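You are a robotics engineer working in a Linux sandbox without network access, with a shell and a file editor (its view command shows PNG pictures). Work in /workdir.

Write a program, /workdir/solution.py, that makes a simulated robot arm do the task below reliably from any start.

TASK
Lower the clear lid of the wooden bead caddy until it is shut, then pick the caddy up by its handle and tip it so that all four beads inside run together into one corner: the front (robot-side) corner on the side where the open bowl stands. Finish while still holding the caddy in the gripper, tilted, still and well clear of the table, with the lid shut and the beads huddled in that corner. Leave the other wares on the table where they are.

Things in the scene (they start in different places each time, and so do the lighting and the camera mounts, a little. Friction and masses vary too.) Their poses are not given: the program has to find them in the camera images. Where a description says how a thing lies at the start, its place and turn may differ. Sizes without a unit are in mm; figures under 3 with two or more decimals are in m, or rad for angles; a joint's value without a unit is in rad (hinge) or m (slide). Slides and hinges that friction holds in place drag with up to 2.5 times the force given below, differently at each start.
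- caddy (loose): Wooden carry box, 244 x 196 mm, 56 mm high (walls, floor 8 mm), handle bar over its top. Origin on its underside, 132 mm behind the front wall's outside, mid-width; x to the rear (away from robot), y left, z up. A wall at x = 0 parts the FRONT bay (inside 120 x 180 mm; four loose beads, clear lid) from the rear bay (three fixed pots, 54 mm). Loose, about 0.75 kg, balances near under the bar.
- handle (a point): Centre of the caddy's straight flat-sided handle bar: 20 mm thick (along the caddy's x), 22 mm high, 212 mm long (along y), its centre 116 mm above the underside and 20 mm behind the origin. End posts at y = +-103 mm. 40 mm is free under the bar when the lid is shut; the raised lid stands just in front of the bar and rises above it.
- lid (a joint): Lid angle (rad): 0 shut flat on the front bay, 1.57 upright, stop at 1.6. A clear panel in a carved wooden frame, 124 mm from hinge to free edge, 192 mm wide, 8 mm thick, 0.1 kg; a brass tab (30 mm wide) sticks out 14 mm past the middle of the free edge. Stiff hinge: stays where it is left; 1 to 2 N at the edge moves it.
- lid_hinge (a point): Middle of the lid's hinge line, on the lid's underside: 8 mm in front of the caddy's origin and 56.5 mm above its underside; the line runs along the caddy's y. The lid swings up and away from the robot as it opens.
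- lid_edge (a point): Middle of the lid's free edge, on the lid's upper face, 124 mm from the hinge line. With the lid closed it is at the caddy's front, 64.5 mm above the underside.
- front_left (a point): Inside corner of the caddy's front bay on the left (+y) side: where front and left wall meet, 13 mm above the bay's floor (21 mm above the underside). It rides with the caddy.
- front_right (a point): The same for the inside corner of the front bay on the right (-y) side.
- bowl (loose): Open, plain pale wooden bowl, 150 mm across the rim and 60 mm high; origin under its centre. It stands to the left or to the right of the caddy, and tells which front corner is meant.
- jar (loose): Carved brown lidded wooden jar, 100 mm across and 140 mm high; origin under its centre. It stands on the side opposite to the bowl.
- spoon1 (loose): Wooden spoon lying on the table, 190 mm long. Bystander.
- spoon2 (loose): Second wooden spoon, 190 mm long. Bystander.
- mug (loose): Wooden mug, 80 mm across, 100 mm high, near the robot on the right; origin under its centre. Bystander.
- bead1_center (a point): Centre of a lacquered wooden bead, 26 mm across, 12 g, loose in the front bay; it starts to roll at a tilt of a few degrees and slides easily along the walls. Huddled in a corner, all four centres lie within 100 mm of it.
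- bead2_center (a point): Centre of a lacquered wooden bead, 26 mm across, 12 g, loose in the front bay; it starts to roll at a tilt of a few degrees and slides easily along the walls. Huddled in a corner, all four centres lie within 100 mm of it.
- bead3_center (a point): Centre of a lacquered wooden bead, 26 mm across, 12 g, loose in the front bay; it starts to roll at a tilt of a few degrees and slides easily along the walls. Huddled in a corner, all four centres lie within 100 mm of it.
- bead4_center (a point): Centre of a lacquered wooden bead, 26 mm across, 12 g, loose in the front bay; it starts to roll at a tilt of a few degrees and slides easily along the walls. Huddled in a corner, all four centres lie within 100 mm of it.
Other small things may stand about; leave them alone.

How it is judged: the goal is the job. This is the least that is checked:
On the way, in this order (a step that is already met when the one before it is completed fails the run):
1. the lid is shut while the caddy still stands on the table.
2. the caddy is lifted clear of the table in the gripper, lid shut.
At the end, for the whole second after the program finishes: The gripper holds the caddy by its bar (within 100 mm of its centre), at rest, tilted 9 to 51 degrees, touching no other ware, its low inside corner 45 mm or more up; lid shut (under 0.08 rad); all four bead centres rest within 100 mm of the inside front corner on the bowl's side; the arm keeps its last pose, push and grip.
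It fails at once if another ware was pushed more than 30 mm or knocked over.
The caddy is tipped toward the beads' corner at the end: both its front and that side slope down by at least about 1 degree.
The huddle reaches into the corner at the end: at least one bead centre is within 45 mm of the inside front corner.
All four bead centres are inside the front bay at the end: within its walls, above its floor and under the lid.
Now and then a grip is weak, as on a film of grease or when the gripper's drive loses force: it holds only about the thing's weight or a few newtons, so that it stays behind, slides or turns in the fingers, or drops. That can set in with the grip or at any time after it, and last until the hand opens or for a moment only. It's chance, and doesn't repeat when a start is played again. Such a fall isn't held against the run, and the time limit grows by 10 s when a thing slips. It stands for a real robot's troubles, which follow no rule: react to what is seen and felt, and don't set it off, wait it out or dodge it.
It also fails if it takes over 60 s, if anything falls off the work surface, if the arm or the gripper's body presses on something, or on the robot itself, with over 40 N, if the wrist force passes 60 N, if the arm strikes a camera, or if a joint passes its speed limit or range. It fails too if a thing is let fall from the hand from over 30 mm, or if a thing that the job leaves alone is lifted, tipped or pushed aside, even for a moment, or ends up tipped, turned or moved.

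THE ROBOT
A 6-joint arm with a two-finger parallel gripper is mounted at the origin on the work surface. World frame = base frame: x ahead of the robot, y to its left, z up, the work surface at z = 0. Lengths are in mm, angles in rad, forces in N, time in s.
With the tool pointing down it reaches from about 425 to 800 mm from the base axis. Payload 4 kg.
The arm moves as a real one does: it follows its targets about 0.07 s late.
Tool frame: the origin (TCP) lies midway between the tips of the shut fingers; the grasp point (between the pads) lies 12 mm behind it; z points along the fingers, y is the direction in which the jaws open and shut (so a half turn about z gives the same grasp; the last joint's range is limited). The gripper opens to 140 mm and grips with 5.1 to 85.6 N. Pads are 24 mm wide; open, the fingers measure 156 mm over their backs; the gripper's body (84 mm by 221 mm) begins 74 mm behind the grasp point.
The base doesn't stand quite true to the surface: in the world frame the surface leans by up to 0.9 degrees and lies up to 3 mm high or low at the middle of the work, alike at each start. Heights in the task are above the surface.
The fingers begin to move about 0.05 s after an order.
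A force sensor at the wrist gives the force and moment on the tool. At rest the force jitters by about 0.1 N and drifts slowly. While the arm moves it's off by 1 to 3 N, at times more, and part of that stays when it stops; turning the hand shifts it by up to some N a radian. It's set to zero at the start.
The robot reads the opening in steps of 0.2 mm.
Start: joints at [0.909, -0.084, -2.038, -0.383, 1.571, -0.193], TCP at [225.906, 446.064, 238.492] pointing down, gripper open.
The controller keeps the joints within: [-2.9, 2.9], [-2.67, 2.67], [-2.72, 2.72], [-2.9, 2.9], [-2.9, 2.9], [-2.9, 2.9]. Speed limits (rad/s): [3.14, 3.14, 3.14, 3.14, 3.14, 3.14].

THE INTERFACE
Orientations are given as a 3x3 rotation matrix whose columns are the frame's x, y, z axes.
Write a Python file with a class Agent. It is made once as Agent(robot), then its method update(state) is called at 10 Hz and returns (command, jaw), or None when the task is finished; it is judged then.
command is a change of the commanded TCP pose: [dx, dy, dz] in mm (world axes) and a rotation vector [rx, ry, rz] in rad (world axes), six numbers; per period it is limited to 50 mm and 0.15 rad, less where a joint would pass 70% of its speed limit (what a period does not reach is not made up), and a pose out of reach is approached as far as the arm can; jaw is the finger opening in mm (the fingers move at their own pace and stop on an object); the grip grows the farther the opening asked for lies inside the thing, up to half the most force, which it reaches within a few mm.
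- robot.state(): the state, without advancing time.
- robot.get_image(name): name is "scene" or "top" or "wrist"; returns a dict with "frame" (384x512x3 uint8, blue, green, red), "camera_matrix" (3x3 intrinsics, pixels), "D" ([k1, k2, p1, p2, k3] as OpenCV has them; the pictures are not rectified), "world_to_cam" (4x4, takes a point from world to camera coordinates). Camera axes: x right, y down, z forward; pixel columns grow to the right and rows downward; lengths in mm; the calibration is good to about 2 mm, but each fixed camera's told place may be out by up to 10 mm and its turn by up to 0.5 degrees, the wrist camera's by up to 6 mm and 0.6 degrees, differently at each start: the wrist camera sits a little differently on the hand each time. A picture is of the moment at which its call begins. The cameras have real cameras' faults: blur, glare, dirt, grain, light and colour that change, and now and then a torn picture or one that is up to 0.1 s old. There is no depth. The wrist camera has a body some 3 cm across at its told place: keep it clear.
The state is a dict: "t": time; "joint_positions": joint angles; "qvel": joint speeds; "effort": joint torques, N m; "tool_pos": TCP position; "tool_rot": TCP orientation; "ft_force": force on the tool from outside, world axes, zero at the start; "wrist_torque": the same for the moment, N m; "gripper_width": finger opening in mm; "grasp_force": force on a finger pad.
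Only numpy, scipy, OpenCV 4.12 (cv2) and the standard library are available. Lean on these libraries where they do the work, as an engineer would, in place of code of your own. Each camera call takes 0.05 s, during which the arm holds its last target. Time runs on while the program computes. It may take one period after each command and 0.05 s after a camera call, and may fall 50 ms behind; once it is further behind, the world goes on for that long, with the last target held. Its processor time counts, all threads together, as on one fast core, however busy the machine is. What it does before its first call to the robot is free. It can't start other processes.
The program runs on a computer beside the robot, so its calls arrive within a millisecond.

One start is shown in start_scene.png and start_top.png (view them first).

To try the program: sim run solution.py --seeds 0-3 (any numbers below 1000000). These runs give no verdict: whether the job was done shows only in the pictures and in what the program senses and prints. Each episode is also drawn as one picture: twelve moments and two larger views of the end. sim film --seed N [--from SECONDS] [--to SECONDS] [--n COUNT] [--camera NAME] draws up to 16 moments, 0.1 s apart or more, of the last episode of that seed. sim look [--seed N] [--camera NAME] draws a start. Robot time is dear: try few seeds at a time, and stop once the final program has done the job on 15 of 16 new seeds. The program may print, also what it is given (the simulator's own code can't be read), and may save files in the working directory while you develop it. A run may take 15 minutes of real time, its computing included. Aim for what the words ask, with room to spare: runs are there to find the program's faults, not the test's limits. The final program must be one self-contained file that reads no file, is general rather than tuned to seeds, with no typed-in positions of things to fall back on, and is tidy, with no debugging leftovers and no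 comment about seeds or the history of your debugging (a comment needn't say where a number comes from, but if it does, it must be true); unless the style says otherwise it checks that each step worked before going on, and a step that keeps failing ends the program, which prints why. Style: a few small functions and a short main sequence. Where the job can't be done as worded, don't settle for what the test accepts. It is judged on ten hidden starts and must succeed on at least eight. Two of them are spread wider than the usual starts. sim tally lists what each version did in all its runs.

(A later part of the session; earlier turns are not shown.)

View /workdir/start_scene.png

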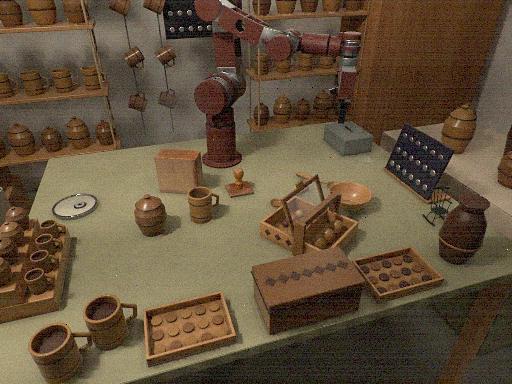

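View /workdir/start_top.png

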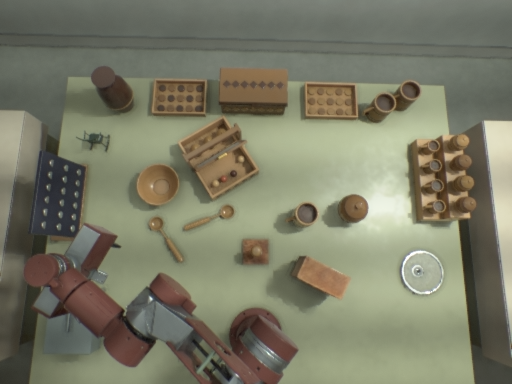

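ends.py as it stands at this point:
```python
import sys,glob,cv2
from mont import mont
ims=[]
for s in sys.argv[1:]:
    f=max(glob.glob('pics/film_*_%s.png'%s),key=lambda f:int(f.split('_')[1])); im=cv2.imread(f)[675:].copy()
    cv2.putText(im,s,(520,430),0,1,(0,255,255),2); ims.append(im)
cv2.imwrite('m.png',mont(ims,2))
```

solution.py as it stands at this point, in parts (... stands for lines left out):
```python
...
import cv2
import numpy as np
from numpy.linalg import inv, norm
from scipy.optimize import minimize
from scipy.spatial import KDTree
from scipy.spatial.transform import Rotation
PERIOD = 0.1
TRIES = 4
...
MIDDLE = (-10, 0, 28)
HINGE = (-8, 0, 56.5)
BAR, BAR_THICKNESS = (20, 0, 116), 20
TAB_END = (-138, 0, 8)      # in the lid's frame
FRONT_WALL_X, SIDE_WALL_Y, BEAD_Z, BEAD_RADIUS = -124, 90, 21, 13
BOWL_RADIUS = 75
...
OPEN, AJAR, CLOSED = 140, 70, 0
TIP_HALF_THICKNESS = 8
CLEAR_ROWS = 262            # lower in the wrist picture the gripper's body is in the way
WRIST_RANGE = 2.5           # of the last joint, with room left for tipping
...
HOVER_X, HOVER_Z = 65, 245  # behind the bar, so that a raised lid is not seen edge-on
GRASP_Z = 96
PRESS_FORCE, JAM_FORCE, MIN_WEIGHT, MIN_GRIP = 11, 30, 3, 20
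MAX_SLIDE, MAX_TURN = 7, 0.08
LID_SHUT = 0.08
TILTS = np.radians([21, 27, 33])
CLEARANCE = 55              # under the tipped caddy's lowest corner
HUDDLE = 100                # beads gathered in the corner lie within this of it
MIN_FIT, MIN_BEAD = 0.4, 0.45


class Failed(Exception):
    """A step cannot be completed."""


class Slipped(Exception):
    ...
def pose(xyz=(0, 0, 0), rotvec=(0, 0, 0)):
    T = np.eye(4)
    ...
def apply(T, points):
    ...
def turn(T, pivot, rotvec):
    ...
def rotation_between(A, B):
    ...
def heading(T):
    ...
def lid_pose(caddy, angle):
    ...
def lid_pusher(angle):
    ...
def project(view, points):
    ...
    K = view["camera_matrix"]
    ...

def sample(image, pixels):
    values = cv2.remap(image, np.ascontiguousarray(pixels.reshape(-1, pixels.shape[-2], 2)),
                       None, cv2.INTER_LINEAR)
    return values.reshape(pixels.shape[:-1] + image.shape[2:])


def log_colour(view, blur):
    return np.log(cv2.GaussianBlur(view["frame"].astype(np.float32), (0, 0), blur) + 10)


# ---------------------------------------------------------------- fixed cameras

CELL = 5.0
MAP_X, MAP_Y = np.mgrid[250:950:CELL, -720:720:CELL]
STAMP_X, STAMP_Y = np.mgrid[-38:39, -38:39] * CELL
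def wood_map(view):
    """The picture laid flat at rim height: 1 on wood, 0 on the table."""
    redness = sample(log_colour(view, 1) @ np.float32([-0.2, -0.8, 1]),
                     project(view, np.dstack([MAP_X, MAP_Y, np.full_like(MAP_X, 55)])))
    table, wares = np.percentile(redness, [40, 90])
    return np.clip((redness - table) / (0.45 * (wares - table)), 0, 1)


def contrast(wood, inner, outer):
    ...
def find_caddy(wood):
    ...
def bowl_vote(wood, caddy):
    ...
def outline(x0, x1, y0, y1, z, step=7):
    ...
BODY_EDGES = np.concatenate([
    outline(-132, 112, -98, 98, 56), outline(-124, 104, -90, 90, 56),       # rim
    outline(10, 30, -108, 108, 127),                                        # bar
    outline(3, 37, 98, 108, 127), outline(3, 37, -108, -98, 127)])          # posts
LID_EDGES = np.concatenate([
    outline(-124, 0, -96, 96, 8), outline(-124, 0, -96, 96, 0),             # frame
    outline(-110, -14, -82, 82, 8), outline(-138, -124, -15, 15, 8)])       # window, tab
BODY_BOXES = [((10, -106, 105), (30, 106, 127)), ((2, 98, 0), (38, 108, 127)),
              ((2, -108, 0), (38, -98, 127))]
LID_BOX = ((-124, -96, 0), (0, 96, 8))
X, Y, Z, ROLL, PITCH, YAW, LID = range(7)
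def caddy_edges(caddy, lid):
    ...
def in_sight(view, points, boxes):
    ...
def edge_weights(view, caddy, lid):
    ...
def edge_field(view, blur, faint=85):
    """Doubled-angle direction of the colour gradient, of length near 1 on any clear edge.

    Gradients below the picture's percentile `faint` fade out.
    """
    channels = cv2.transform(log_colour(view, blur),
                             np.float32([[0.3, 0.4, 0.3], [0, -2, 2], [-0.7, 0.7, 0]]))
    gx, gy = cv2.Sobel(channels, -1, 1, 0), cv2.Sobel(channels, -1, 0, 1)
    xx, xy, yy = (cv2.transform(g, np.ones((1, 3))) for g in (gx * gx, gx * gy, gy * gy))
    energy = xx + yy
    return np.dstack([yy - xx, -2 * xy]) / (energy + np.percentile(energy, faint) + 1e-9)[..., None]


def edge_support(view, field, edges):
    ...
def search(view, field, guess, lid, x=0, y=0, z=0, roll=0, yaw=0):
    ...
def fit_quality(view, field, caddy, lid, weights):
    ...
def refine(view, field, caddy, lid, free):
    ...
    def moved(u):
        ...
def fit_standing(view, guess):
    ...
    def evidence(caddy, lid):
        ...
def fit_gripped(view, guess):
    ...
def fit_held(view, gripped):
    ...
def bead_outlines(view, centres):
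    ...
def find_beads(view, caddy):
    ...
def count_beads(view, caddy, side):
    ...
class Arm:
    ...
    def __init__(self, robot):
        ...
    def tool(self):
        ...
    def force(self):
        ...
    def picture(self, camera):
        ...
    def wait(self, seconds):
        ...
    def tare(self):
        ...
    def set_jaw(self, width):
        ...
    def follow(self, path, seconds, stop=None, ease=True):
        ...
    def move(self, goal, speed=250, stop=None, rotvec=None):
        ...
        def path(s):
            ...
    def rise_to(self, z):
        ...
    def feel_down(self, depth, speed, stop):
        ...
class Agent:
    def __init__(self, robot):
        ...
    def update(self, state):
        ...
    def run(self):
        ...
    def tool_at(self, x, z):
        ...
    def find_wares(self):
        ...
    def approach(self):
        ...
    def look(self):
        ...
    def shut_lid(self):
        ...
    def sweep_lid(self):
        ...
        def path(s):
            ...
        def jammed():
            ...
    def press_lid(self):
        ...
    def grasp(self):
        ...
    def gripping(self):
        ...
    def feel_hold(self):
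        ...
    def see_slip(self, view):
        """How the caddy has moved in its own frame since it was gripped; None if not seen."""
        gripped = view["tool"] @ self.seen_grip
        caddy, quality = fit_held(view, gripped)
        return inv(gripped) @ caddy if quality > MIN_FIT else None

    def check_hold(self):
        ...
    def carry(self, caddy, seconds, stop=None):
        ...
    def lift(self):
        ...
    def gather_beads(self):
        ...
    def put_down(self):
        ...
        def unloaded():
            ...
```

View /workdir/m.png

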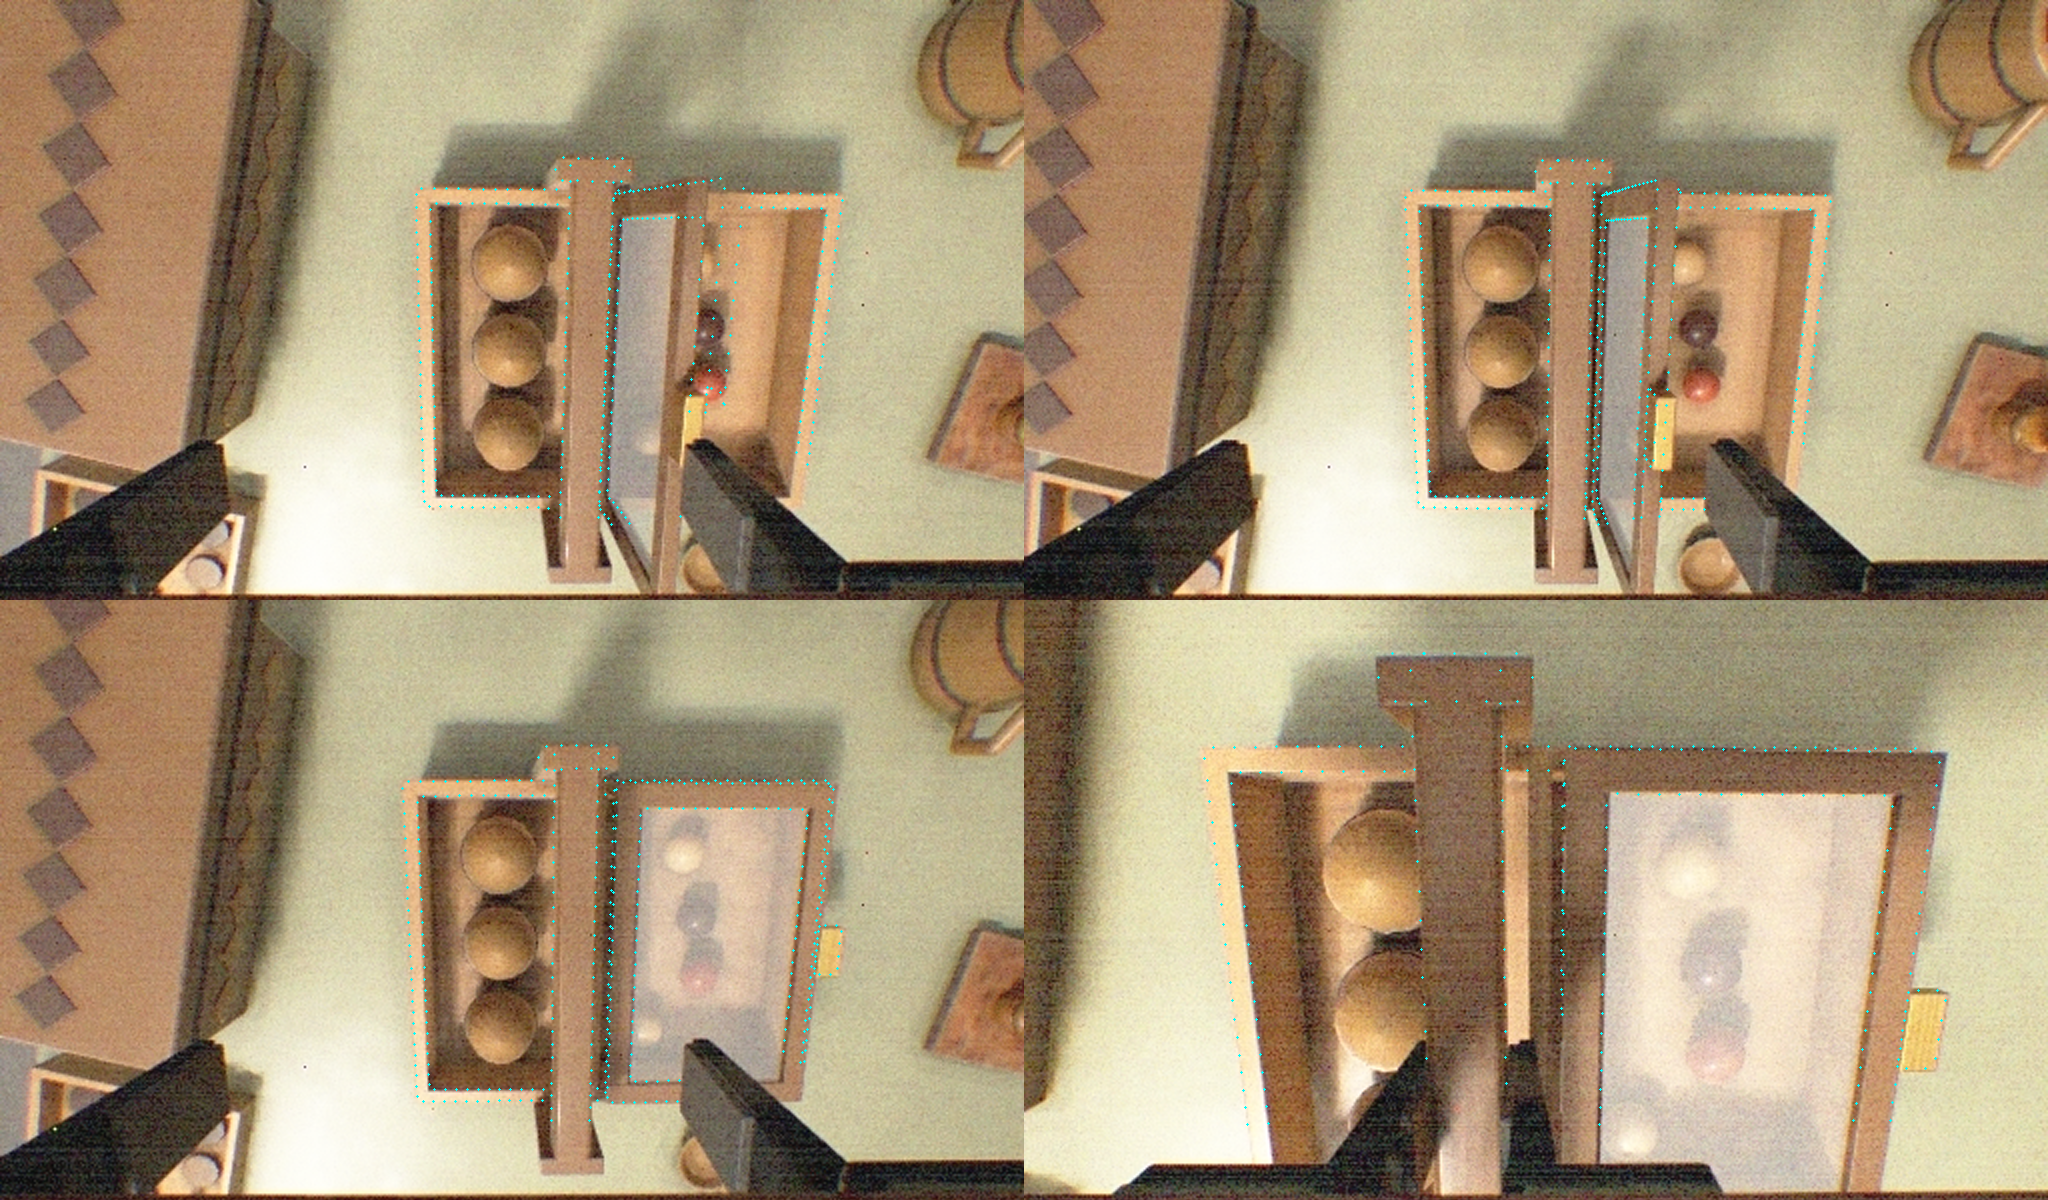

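```bash
cd /workdir; cat > ev8.py <<'E'
import pickle,glob,solution as S
from solution import *
from multiprocessing import Pool
cv2.setNumThreads(1)
np.set_printoptions(suppress=True,precision=2,linewidth=220)
def mk(off,pc,rows):
    def ef(view,blur,faint=None):
        L=np.log(cv2.GaussianBlur(view["frame"].astype(np.float32),(0,0),blur)+off)
        ch=cv2.transform(L,np.float32([[0.3,0.4,0.3],[0,-2,2],[-0.7,0.7,0]]))
        gx,gy=cv2.Sobel(ch,-1,1,0),cv2.Sobel(ch,-1,0,1)
        xx,xy,yy=(cv2.transform(g,np.ones((1,3))) for g in (gx*gx,gx*gy,gy*gy)); e=xx+yy
        return np.dstack([yy-xx,-2*xy])/(e+np.percentile(e[:rows],pc)+1e-9)[...,None]
    return ef
F=sorted(glob.glob('data/run*')); F=[F[i] for i in (3,4,5,8,9,10,11,12,13,14,15,-1)]
V=[v for f in F for v in [v for v in pickle.load(open(f,'rb'))['views'] if v['name']=='wrist' and v['grip'] is None][:2]]
def one(a):
    cfg,i=a; S.edge_field=mk(*cfg); v=V[i]; rng=np.random.default_rng(i)
    P,l,q=fit_standing(v,v['caddy']); G=P@pose((70,40,0)); G[2,3]=0
    n=dict(v,frame=np.clip(v['frame']*.6+rng.normal(0,9,v['frame'].shape),0,255).astype('u1'))
    Q,l2,q2=fit_standing(n,v['caddy'])
    return q,fit_standing(v,G)[2],q2,norm(Q[:2,3]-P[:2,3]),abs(l2-l)
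with Pool(4) as p:
  for cfg in((10,85,384),(10,85,262),(40,80,262),(40,70,262)):
    R=np.array(p.map(one,[(cfg,i) for i in range(len(V))]))
    print(cfg,'right',np.sort(R[:,0])[:4],'wrong',np.sort(R[:,1])[-4:],'noisy',np.sort(R[:,2])[:5],'err',np.sort(R[:,3])[-3:],np.sort(R[:,4])[-3:])
E
OMP_NUM_THREADS=1 python3 ev8.py
```

```text
(10, 85, 384) right [0.39 0.4  0.52 0.57] wrong [0.29 0.3  0.32 0.35] noisy [0.25 0.26 0.26 0.27 0.28] err [1.02 1.16 1.2 ] [0.02 0.05 0.09]
(10, 85, 262) right [0.49 0.51 0.52 0.54] wrong [0.28 0.3  0.3  0.3 ] noisy [0.29 0.32 0.33 0.34 0.35] err [0.65 1.22 1.29] [0.02 0.04 0.06]
(40, 80, 262) right [0.56 0.6  0.6  0.63] wrong [0.32 0.33 0.34 0.35] noisy [0.32 0.36 0.36 0.39 0.39] err [0.92 1.31 1.44] [0.01 0.02 0.02]
(40, 70, 262) right [0.64 0.7  0.71 0.73] wrong [0.4  0.42 0.43 0.44] noisy [0.36 0.4  0.4  0.42 0.43] err [0.93 1.01 1.36] [0.02 0.03 0.04]
```

```bash
cd /workdir; python3 - <<'E'
s=open('solution.py').read()
def rep(a,b):
    global s
    assert s.count(a)==1,a
    s=s.replace(a,b)
rep('''def log_colour(view, blur):
    return np.log(cv2.GaussianBlur(view["frame"].astype(np.float32), (0, 0), blur) + 10)''','''def log_colour(view, blur, dark):
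    """Log of the blurred picture; `dark` is added first to damp the grain in dark parts."""
    return np.log(cv2.GaussianBlur(view["frame"].astype(np.float32), (0, 0), blur) + dark)''')
rep("log_colour(view, 1)","log_colour(view, 1, 10)"); rep("transform(log_colour(view, blur)","transform(log_colour(view, blur, 40)")
rep("faint=85","faint=80")
rep("    return np.dstack([yy - xx, -2 * xy]) / (energy + np.percentile(energy, faint) + 1e-9)[..., None]","    floor = np.percentile(energy[:CLEAR_ROWS], faint) + 1e-9\n    return np.dstack([yy - xx, -2 * xy]) / (energy + floor)[..., None]")
rep("MIN_FIT, MIN_BEAD = 0.4, 0.45","MIN_FIT, MIN_HELD_FIT, MIN_BEAD = 0.4, 0.3, 0.5")
rep("caddy if quality > MIN_FIT else None","caddy if quality > MIN_HELD_FIT else None")
open('solution.py','w').write(s)
E
cat > ev9.py <<'E'
import pickle,glob
from solution import *
from multiprocessing import Pool
cv2.setNumThreads(1)
def one(f):
    out=f[-10:]; ref=None
    for v in pickle.load(open(f,'rb'))['views']:
        if v['name']!='wrist': continue
        if v['grip'] is None: P,l,q=fit_standing(v,v['caddy']); out+=' L%.2f/%.2f'%(l,q); ref=None
        elif ref is None: ref=inv(v['tool'])@fit_gripped(v,v['tool']@v['grip'])
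        else:
            G=v['tool']@ref; P,q=fit_held(v,G); D=inv(G)@P; out+=' H%.1f/%.2f/%.2f'%(norm(apply(D,BAR)-BAR),norm(rotation_between(np.eye(4),D)),q)
    if ref is not None: out+=' '+str([(int(np.hypot(x+124,y-90*v['side'])),round(float(c),2)) for x,y,c in find_beads(v,v['tool']@ref)])
    return out
with Pool(4) as p: print('\n'.join(p.map(one,[f for i,f in enumerate(sorted(glob.glob('data/run*'))) if i not in(4,6)])))
E
OMP_NUM_THREADS=1 python3 ev9.py
```

```text
494558.pkl L1.53/0.68 L0.01/0.64 H0.0/0.00/0.67 [(57, 0.79), (82, 0.69), (34, 0.49), (35, 0.47)]
694349.pkl L1.53/0.68 L-0.01/0.64 L-0.01/0.63 H0.0/0.00/0.65 [(57, 0.88), (84, 0.68), (30, 0.59), (37, 0.49)]
747708.pkl L1.54/0.64 L-0.03/0.64 H0.0/0.00/0.67 [(40, 0.4), (67, 0.38), (140, 0.25), (41, 0.17)]
908872.pkl L1.41/0.66 L-0.03/0.60 H0.0/0.00/0.70 [(57, 0.51), (82, 0.5), (34, 0.46), (65, 0.29)]
972539.pkl L1.50/0.71 L-0.02/0.77 H0.0/0.00/0.75 [(67, 0.51), (39, 0.43), (15, 0.27), (149, 0.21)]
372368.pkl L1.22/0.75 L-0.02/0.63 H0.0/0.00/0.68 H0.0/0.00/0.66 H0.0/0.00/0.64 H0.0/0.00/0.63 [(57, 0.73), (85, 0.52), (33, 0.49), (33, 0.47)]
431890.pkl L1.27/0.65 L-0.01/0.64 H0.0/0.00/0.75 H0.0/0.00/0.62 [(65, 0.85), (42, 0.46), (39, 0.44), (16, 0.32)]
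479960.pkl L1.45/0.64 L0.02/0.67 H0.0/0.00/0.62 H0.0/0.00/0.56 [(65, 0.72), (41, 0.21), (98, 0.14), (72, 0.11)]
531297.pkl L1.40/0.69 L-0.02/0.67 H0.0/0.00/0.78 H0.0/0.00/0.68 [(39, 0.76), (64, 0.74), (67, 0.27), (123, 0.27)]
296287.pkl L1.49/0.65 L-0.02/0.71 H4.0/0.01/0.68 H5.7/0.01/0.62 [(65, 0.56), (16, 0.35), (138, 0.28), (42, 0.28)]
296593.pkl L1.23/0.78 L0.00/0.72 H0.0/0.00/0.71 H0.0/0.00/0.63 [(39, 0.28), (67, 0.26), (39, 0.13), (15, 0.13)]
296598.pkl L1.53/0.63 L-0.00/0.70 H0.0/0.00/0.66 H0.0/0.00/0.65 [(41, 0.46), (39, 0.45), (67, 0.33), (64, 0.28)]
296695.pkl L1.29/0.76 L-0.01/0.66 H0.0/0.00/0.71 H0.0/0.00/0.68 [(68, 0.83), (92, 0.59), (43, 0.52), (22, 0.38)]
347616.pkl L1.27/0.73 L-0.03/0.68 H0.0/0.00/0.80 H0.0/0.00/0.74 [(71, 0.58), (20, 0.49), (50, 0.36), (38, 0.33)]
348285.pkl L1.31/0.67 L-0.00/0.67 H0.0/0.00/0.67 H0.0/0.00/0.68 [(67, 0.59), (92, 0.43), (20, 0.27), (39, 0.25)]
478341.pkl L1.42/0.71 L-0.04/0.69 H0.0/0.00/0.67 H0.0/0.00/0.61 [(41, 0.78), (67, 0.58), (40, 0.42), (16, 0.27)]
480517.pkl L1.24/0.70 L-0.02/0.64 H20.1/0.02/0.72 L-0.02/0.64 H0.0/0.00/0.72 H0.0/0.00/0.67 [(67, 0.35), (39, 0.32), (18, 0.16), (43, 0.12)]
556672.pkl L1.27/0.71 L-0.02/0.69 H0.0/0.00/0.77 L-0.04/0.72 H0.0/0.00/0.76 H0.0/0.00/0.74 [(52, 0.49), (35, 0.46), (28, 0.2), (144, 0.18)]
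653963.pkl L1.42/0.71 L-0.04/0.67 H0.0/0.00/0.65 H28.7/0.36/0.14 L-0.04/0.62 H0.0/0.00/0.66 H0.0/0.00/0.60 [(41, 0.87), (67, 0.62), (40, 0.44), (16, 0.32)]
773488.pkl L1.52/0.70 L0.02/0.66 H0.0/0.00/0.75 H7.0/0.18/0.56 H7.1/0.18/0.56 L-0.02/0.66 H0.0/0.00/0.75 H0.0/0.00/0.65 [(67, 0.74), (43, 0.57), (39, 0.42), (15, 0.31)]
039678.pkl L1.49/0.60 L1.49/0.56 L-0.01/0.60 H0.0/0.00/0.63 H0.0/0.00/0.65 [(62, 0.33), (26, 0.33), (88, 0.32), (114, 0.14)]
```

```bash
cd /workdir; sed -i 's/MIN_BEAD = 0.4, 0.3, 0.5/MIN_BEAD = 0.4, 0.3, 0.4/' solution.py; sim run solution.py --seeds 3000-3007 | grep -v drawn; python3 ends.py $(seq 3000 3007)
```

View /workdir/m.png

```text
seed 3000: ran (28.67 s, 1.02 s of it while the program computed)
  peaks (forces smoothed over 0.04 s; joint_speed as a share of its limit): {'wrist_N': 12.55, 'joint_speed': 0.32}
  printed:
    survey: caddy match 0.78, bowl vote -0.65 (left is positive)
    look: caddy at [556.  45.  -3.], turned -0.15, lid 1.14, fit 0.67
    lid: pressed with 11 N, -1.4 mm from its shut height
    look: caddy at [556.  45.  -1.], turned -0.15, lid -0.00, fit 0.67
    hold: weight 6.9 N, slid 0.0 mm, turned 0.00
    hold: weight 7.1 N, slid 6.6 mm, turned 0.00
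    beads: 2 seen in the corner, 0 elsewhere
    done: lid shut, caddy held and tipped toward the bowl's corner
seed 3001: ran (28.23 s, 1.28 s of it while the program computed)
  peaks (forces smoothed over 0.04 s; joint_speed as a share of its limit): {'wrist_N': 13.33, 'joint_speed': 0.32}
  printed:
    survey: caddy match 0.79, bowl vote -0.71 (left is positive)
    look: caddy at [543. 160.   6.], turned 0.39, lid 1.53, fit 0.63
    lid: pressed with 12 N, -1.4 mm from its shut height
    look: caddy at [545. 160.   7.], turned 0.39, lid 0.00, fit 0.66
    hold: weight 6.8 N, slid 0.0 mm, turned 0.00
    hold: weight 6.7 N, slid 0.0 mm, turned 0.00
    beads: 2 seen in the corner, 0 elsewhere
    done: lid shut, caddy held and tipped toward the bowl's corner
seed 3002: ran (28.59 s, 0.94 s of it while the program computed)
  peaks (forces smoothed over 0.04 s; joint_speed as a share of its limit): {'wrist_N': 15.36, 'joint_speed': 0.32}
  printed:
    survey: caddy match 0.79, bowl vote -0.60 (left is positive)
    look: caddy at [584.  78.   2.], turned -0.23, lid 1.19, fit 0.70
    lid: pressed with 14 N, -0.9 mm from its shut height
    look: caddy at [585.  77.   4.], turned -0.24, lid -0.02, fit 0.63
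    hold: weight 7.2 N, slid 3.9 mm, turned 0.01
    hold: weight 7.5 N, slid 4.5 mm, turned 0.00
    beads: 2 seen in the corner, 0 elsewhere
    done: lid shut, caddy held and tipped toward the bowl's corner
seed 3003: ran (27.93 s, 1.18 s of it while the program computed)
  peaks (forces smoothed over 0.04 s; joint_speed as a share of its limit): {'wrist_N': 16.96, 'joint_speed': 0.34}
  printed:
    survey: caddy match 0.79, bowl vote +0.44 (left is positive)
    look: caddy at [537. -61.   3.], turned -0.10, lid 1.24, fit 0.70
    lid: pressed with 15 N, -2.1 mm from its shut height
    look: caddy at [539. -62.   3.], turned -0.10, lid -0.01, fit 0.72
    hold: weight 7.8 N, slid 0.0 mm, turned 0.00
    hold: weight 8.2 N, slid 0.0 mm, turned 0.00
    beads: 2 seen in the corner, 0 elsewhere
    done: lid shut, caddy held and tipped toward the bowl's corner
seed 3004: ran (27.97 s, 1.12 s of it while the program computed)
  peaks (forces smoothed over 0.04 s; joint_speed as a share of its limit): {'wrist_N': 14.79, 'joint_speed': 0.33}
  printed:
    survey: caddy match 0.71, bowl vote +0.60 (left is positive)
    look: caddy at [642. -40.   1.], turned 0.11, lid 1.50, fit 0.70
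    lid: pressed with 14 N, -0.6 mm from its shut height
    look: caddy at [643. -40.   4.], turned 0.11, lid -0.02, fit 0.75
    hold: weight 8.0 N, slid 0.0 mm, turned 0.00
    hold: weight 7.9 N, slid 0.0 mm, turned 0.00
    beads: 3 seen in the corner, 0 elsewhere
    done: lid shut, caddy held and tipped toward the bowl's corner
seed 3005: ran (27.86 s, 1.61 s of it while the program computed)
  peaks (forces smoothed over 0.04 s; joint_speed as a share of its limit): {'wrist_N': 15.61, 'joint_speed': 0.32}
  printed:
    survey: caddy match 0.66, bowl vote +0.56 (left is positive)
    look: caddy at [591. 134.   5.], turned -0.13, lid 1.12, fit 0.64
    lid: pressed with 14 N, -0.7 mm from its shut height
    look: caddy at [593. 133.   4.], turned -0.13, lid -0.02, fit 0.68
    hold: weight 8.3 N, slid 0.0 mm, turned 0.00
    hold: weight 8.1 N, slid 0.0 mm, turned 0.00
    beads: 4 seen in the corner, 0 elsewhere
    done: lid shut, caddy held and tipped toward the bowl's corner
seed 3006: ran (27.54 s, 0.89 s of it while the program computed)
  peaks (forces smoothed over 0.04 s; joint_speed as a share of its limit): {'wrist_N': 14.47, 'joint_speed': 0.32}
  printed:
    survey: caddy match 0.79, bowl vote +0.44 (left is positive)
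    look: caddy at [602.   9.   2.], turned -0.32, lid 1.39, fit 0.64
    lid: pressed with 14 N, -0.8 mm from its shut height
    look: caddy at [603.   9.   1.], turned -0.32, lid -0.01, fit 0.70
    hold: weight 8.7 N, slid 0.0 mm, turned 0.00
    hold: weight 8.5 N, slid 0.0 mm, turned 0.00
    beads: 3 seen in the corner, 0 elsewhere
    done: lid shut, caddy held and tipped toward the bowl's corner
seed 3007: ran (39.78 s, 1.48 s of it while the program computed)
  peaks (forces smoothed over 0.04 s; joint_speed as a share of its limit): {'wrist_N': 14.45, 'joint_speed': 0.32}
  printed:
    survey: caddy match 0.74, bowl vote -0.56 (left is positive)
    look: caddy at [562.  48.   3.], turned 0.07, lid 1.17, fit 0.74
    lid: pressed with 12 N, -1.4 mm from its shut height
    look: caddy at [564.  48.   4.], turned 0.07, lid -0.01, fit 0.68
    slip: the caddy's weight is not in the hand
    look: caddy at [564.  48.   4.], turned 0.07, lid -0.01, fit 0.68
    hold: weight 7.4 N, slid 0.0 mm, turned 0.00
    hold: weight 7.7 N, slid 0.0 mm, turned 0.00
    beads: 3 seen in the corner, 0 elsewhere
    done: lid shut, caddy held and tipped toward the bowl's corner
8 run
```

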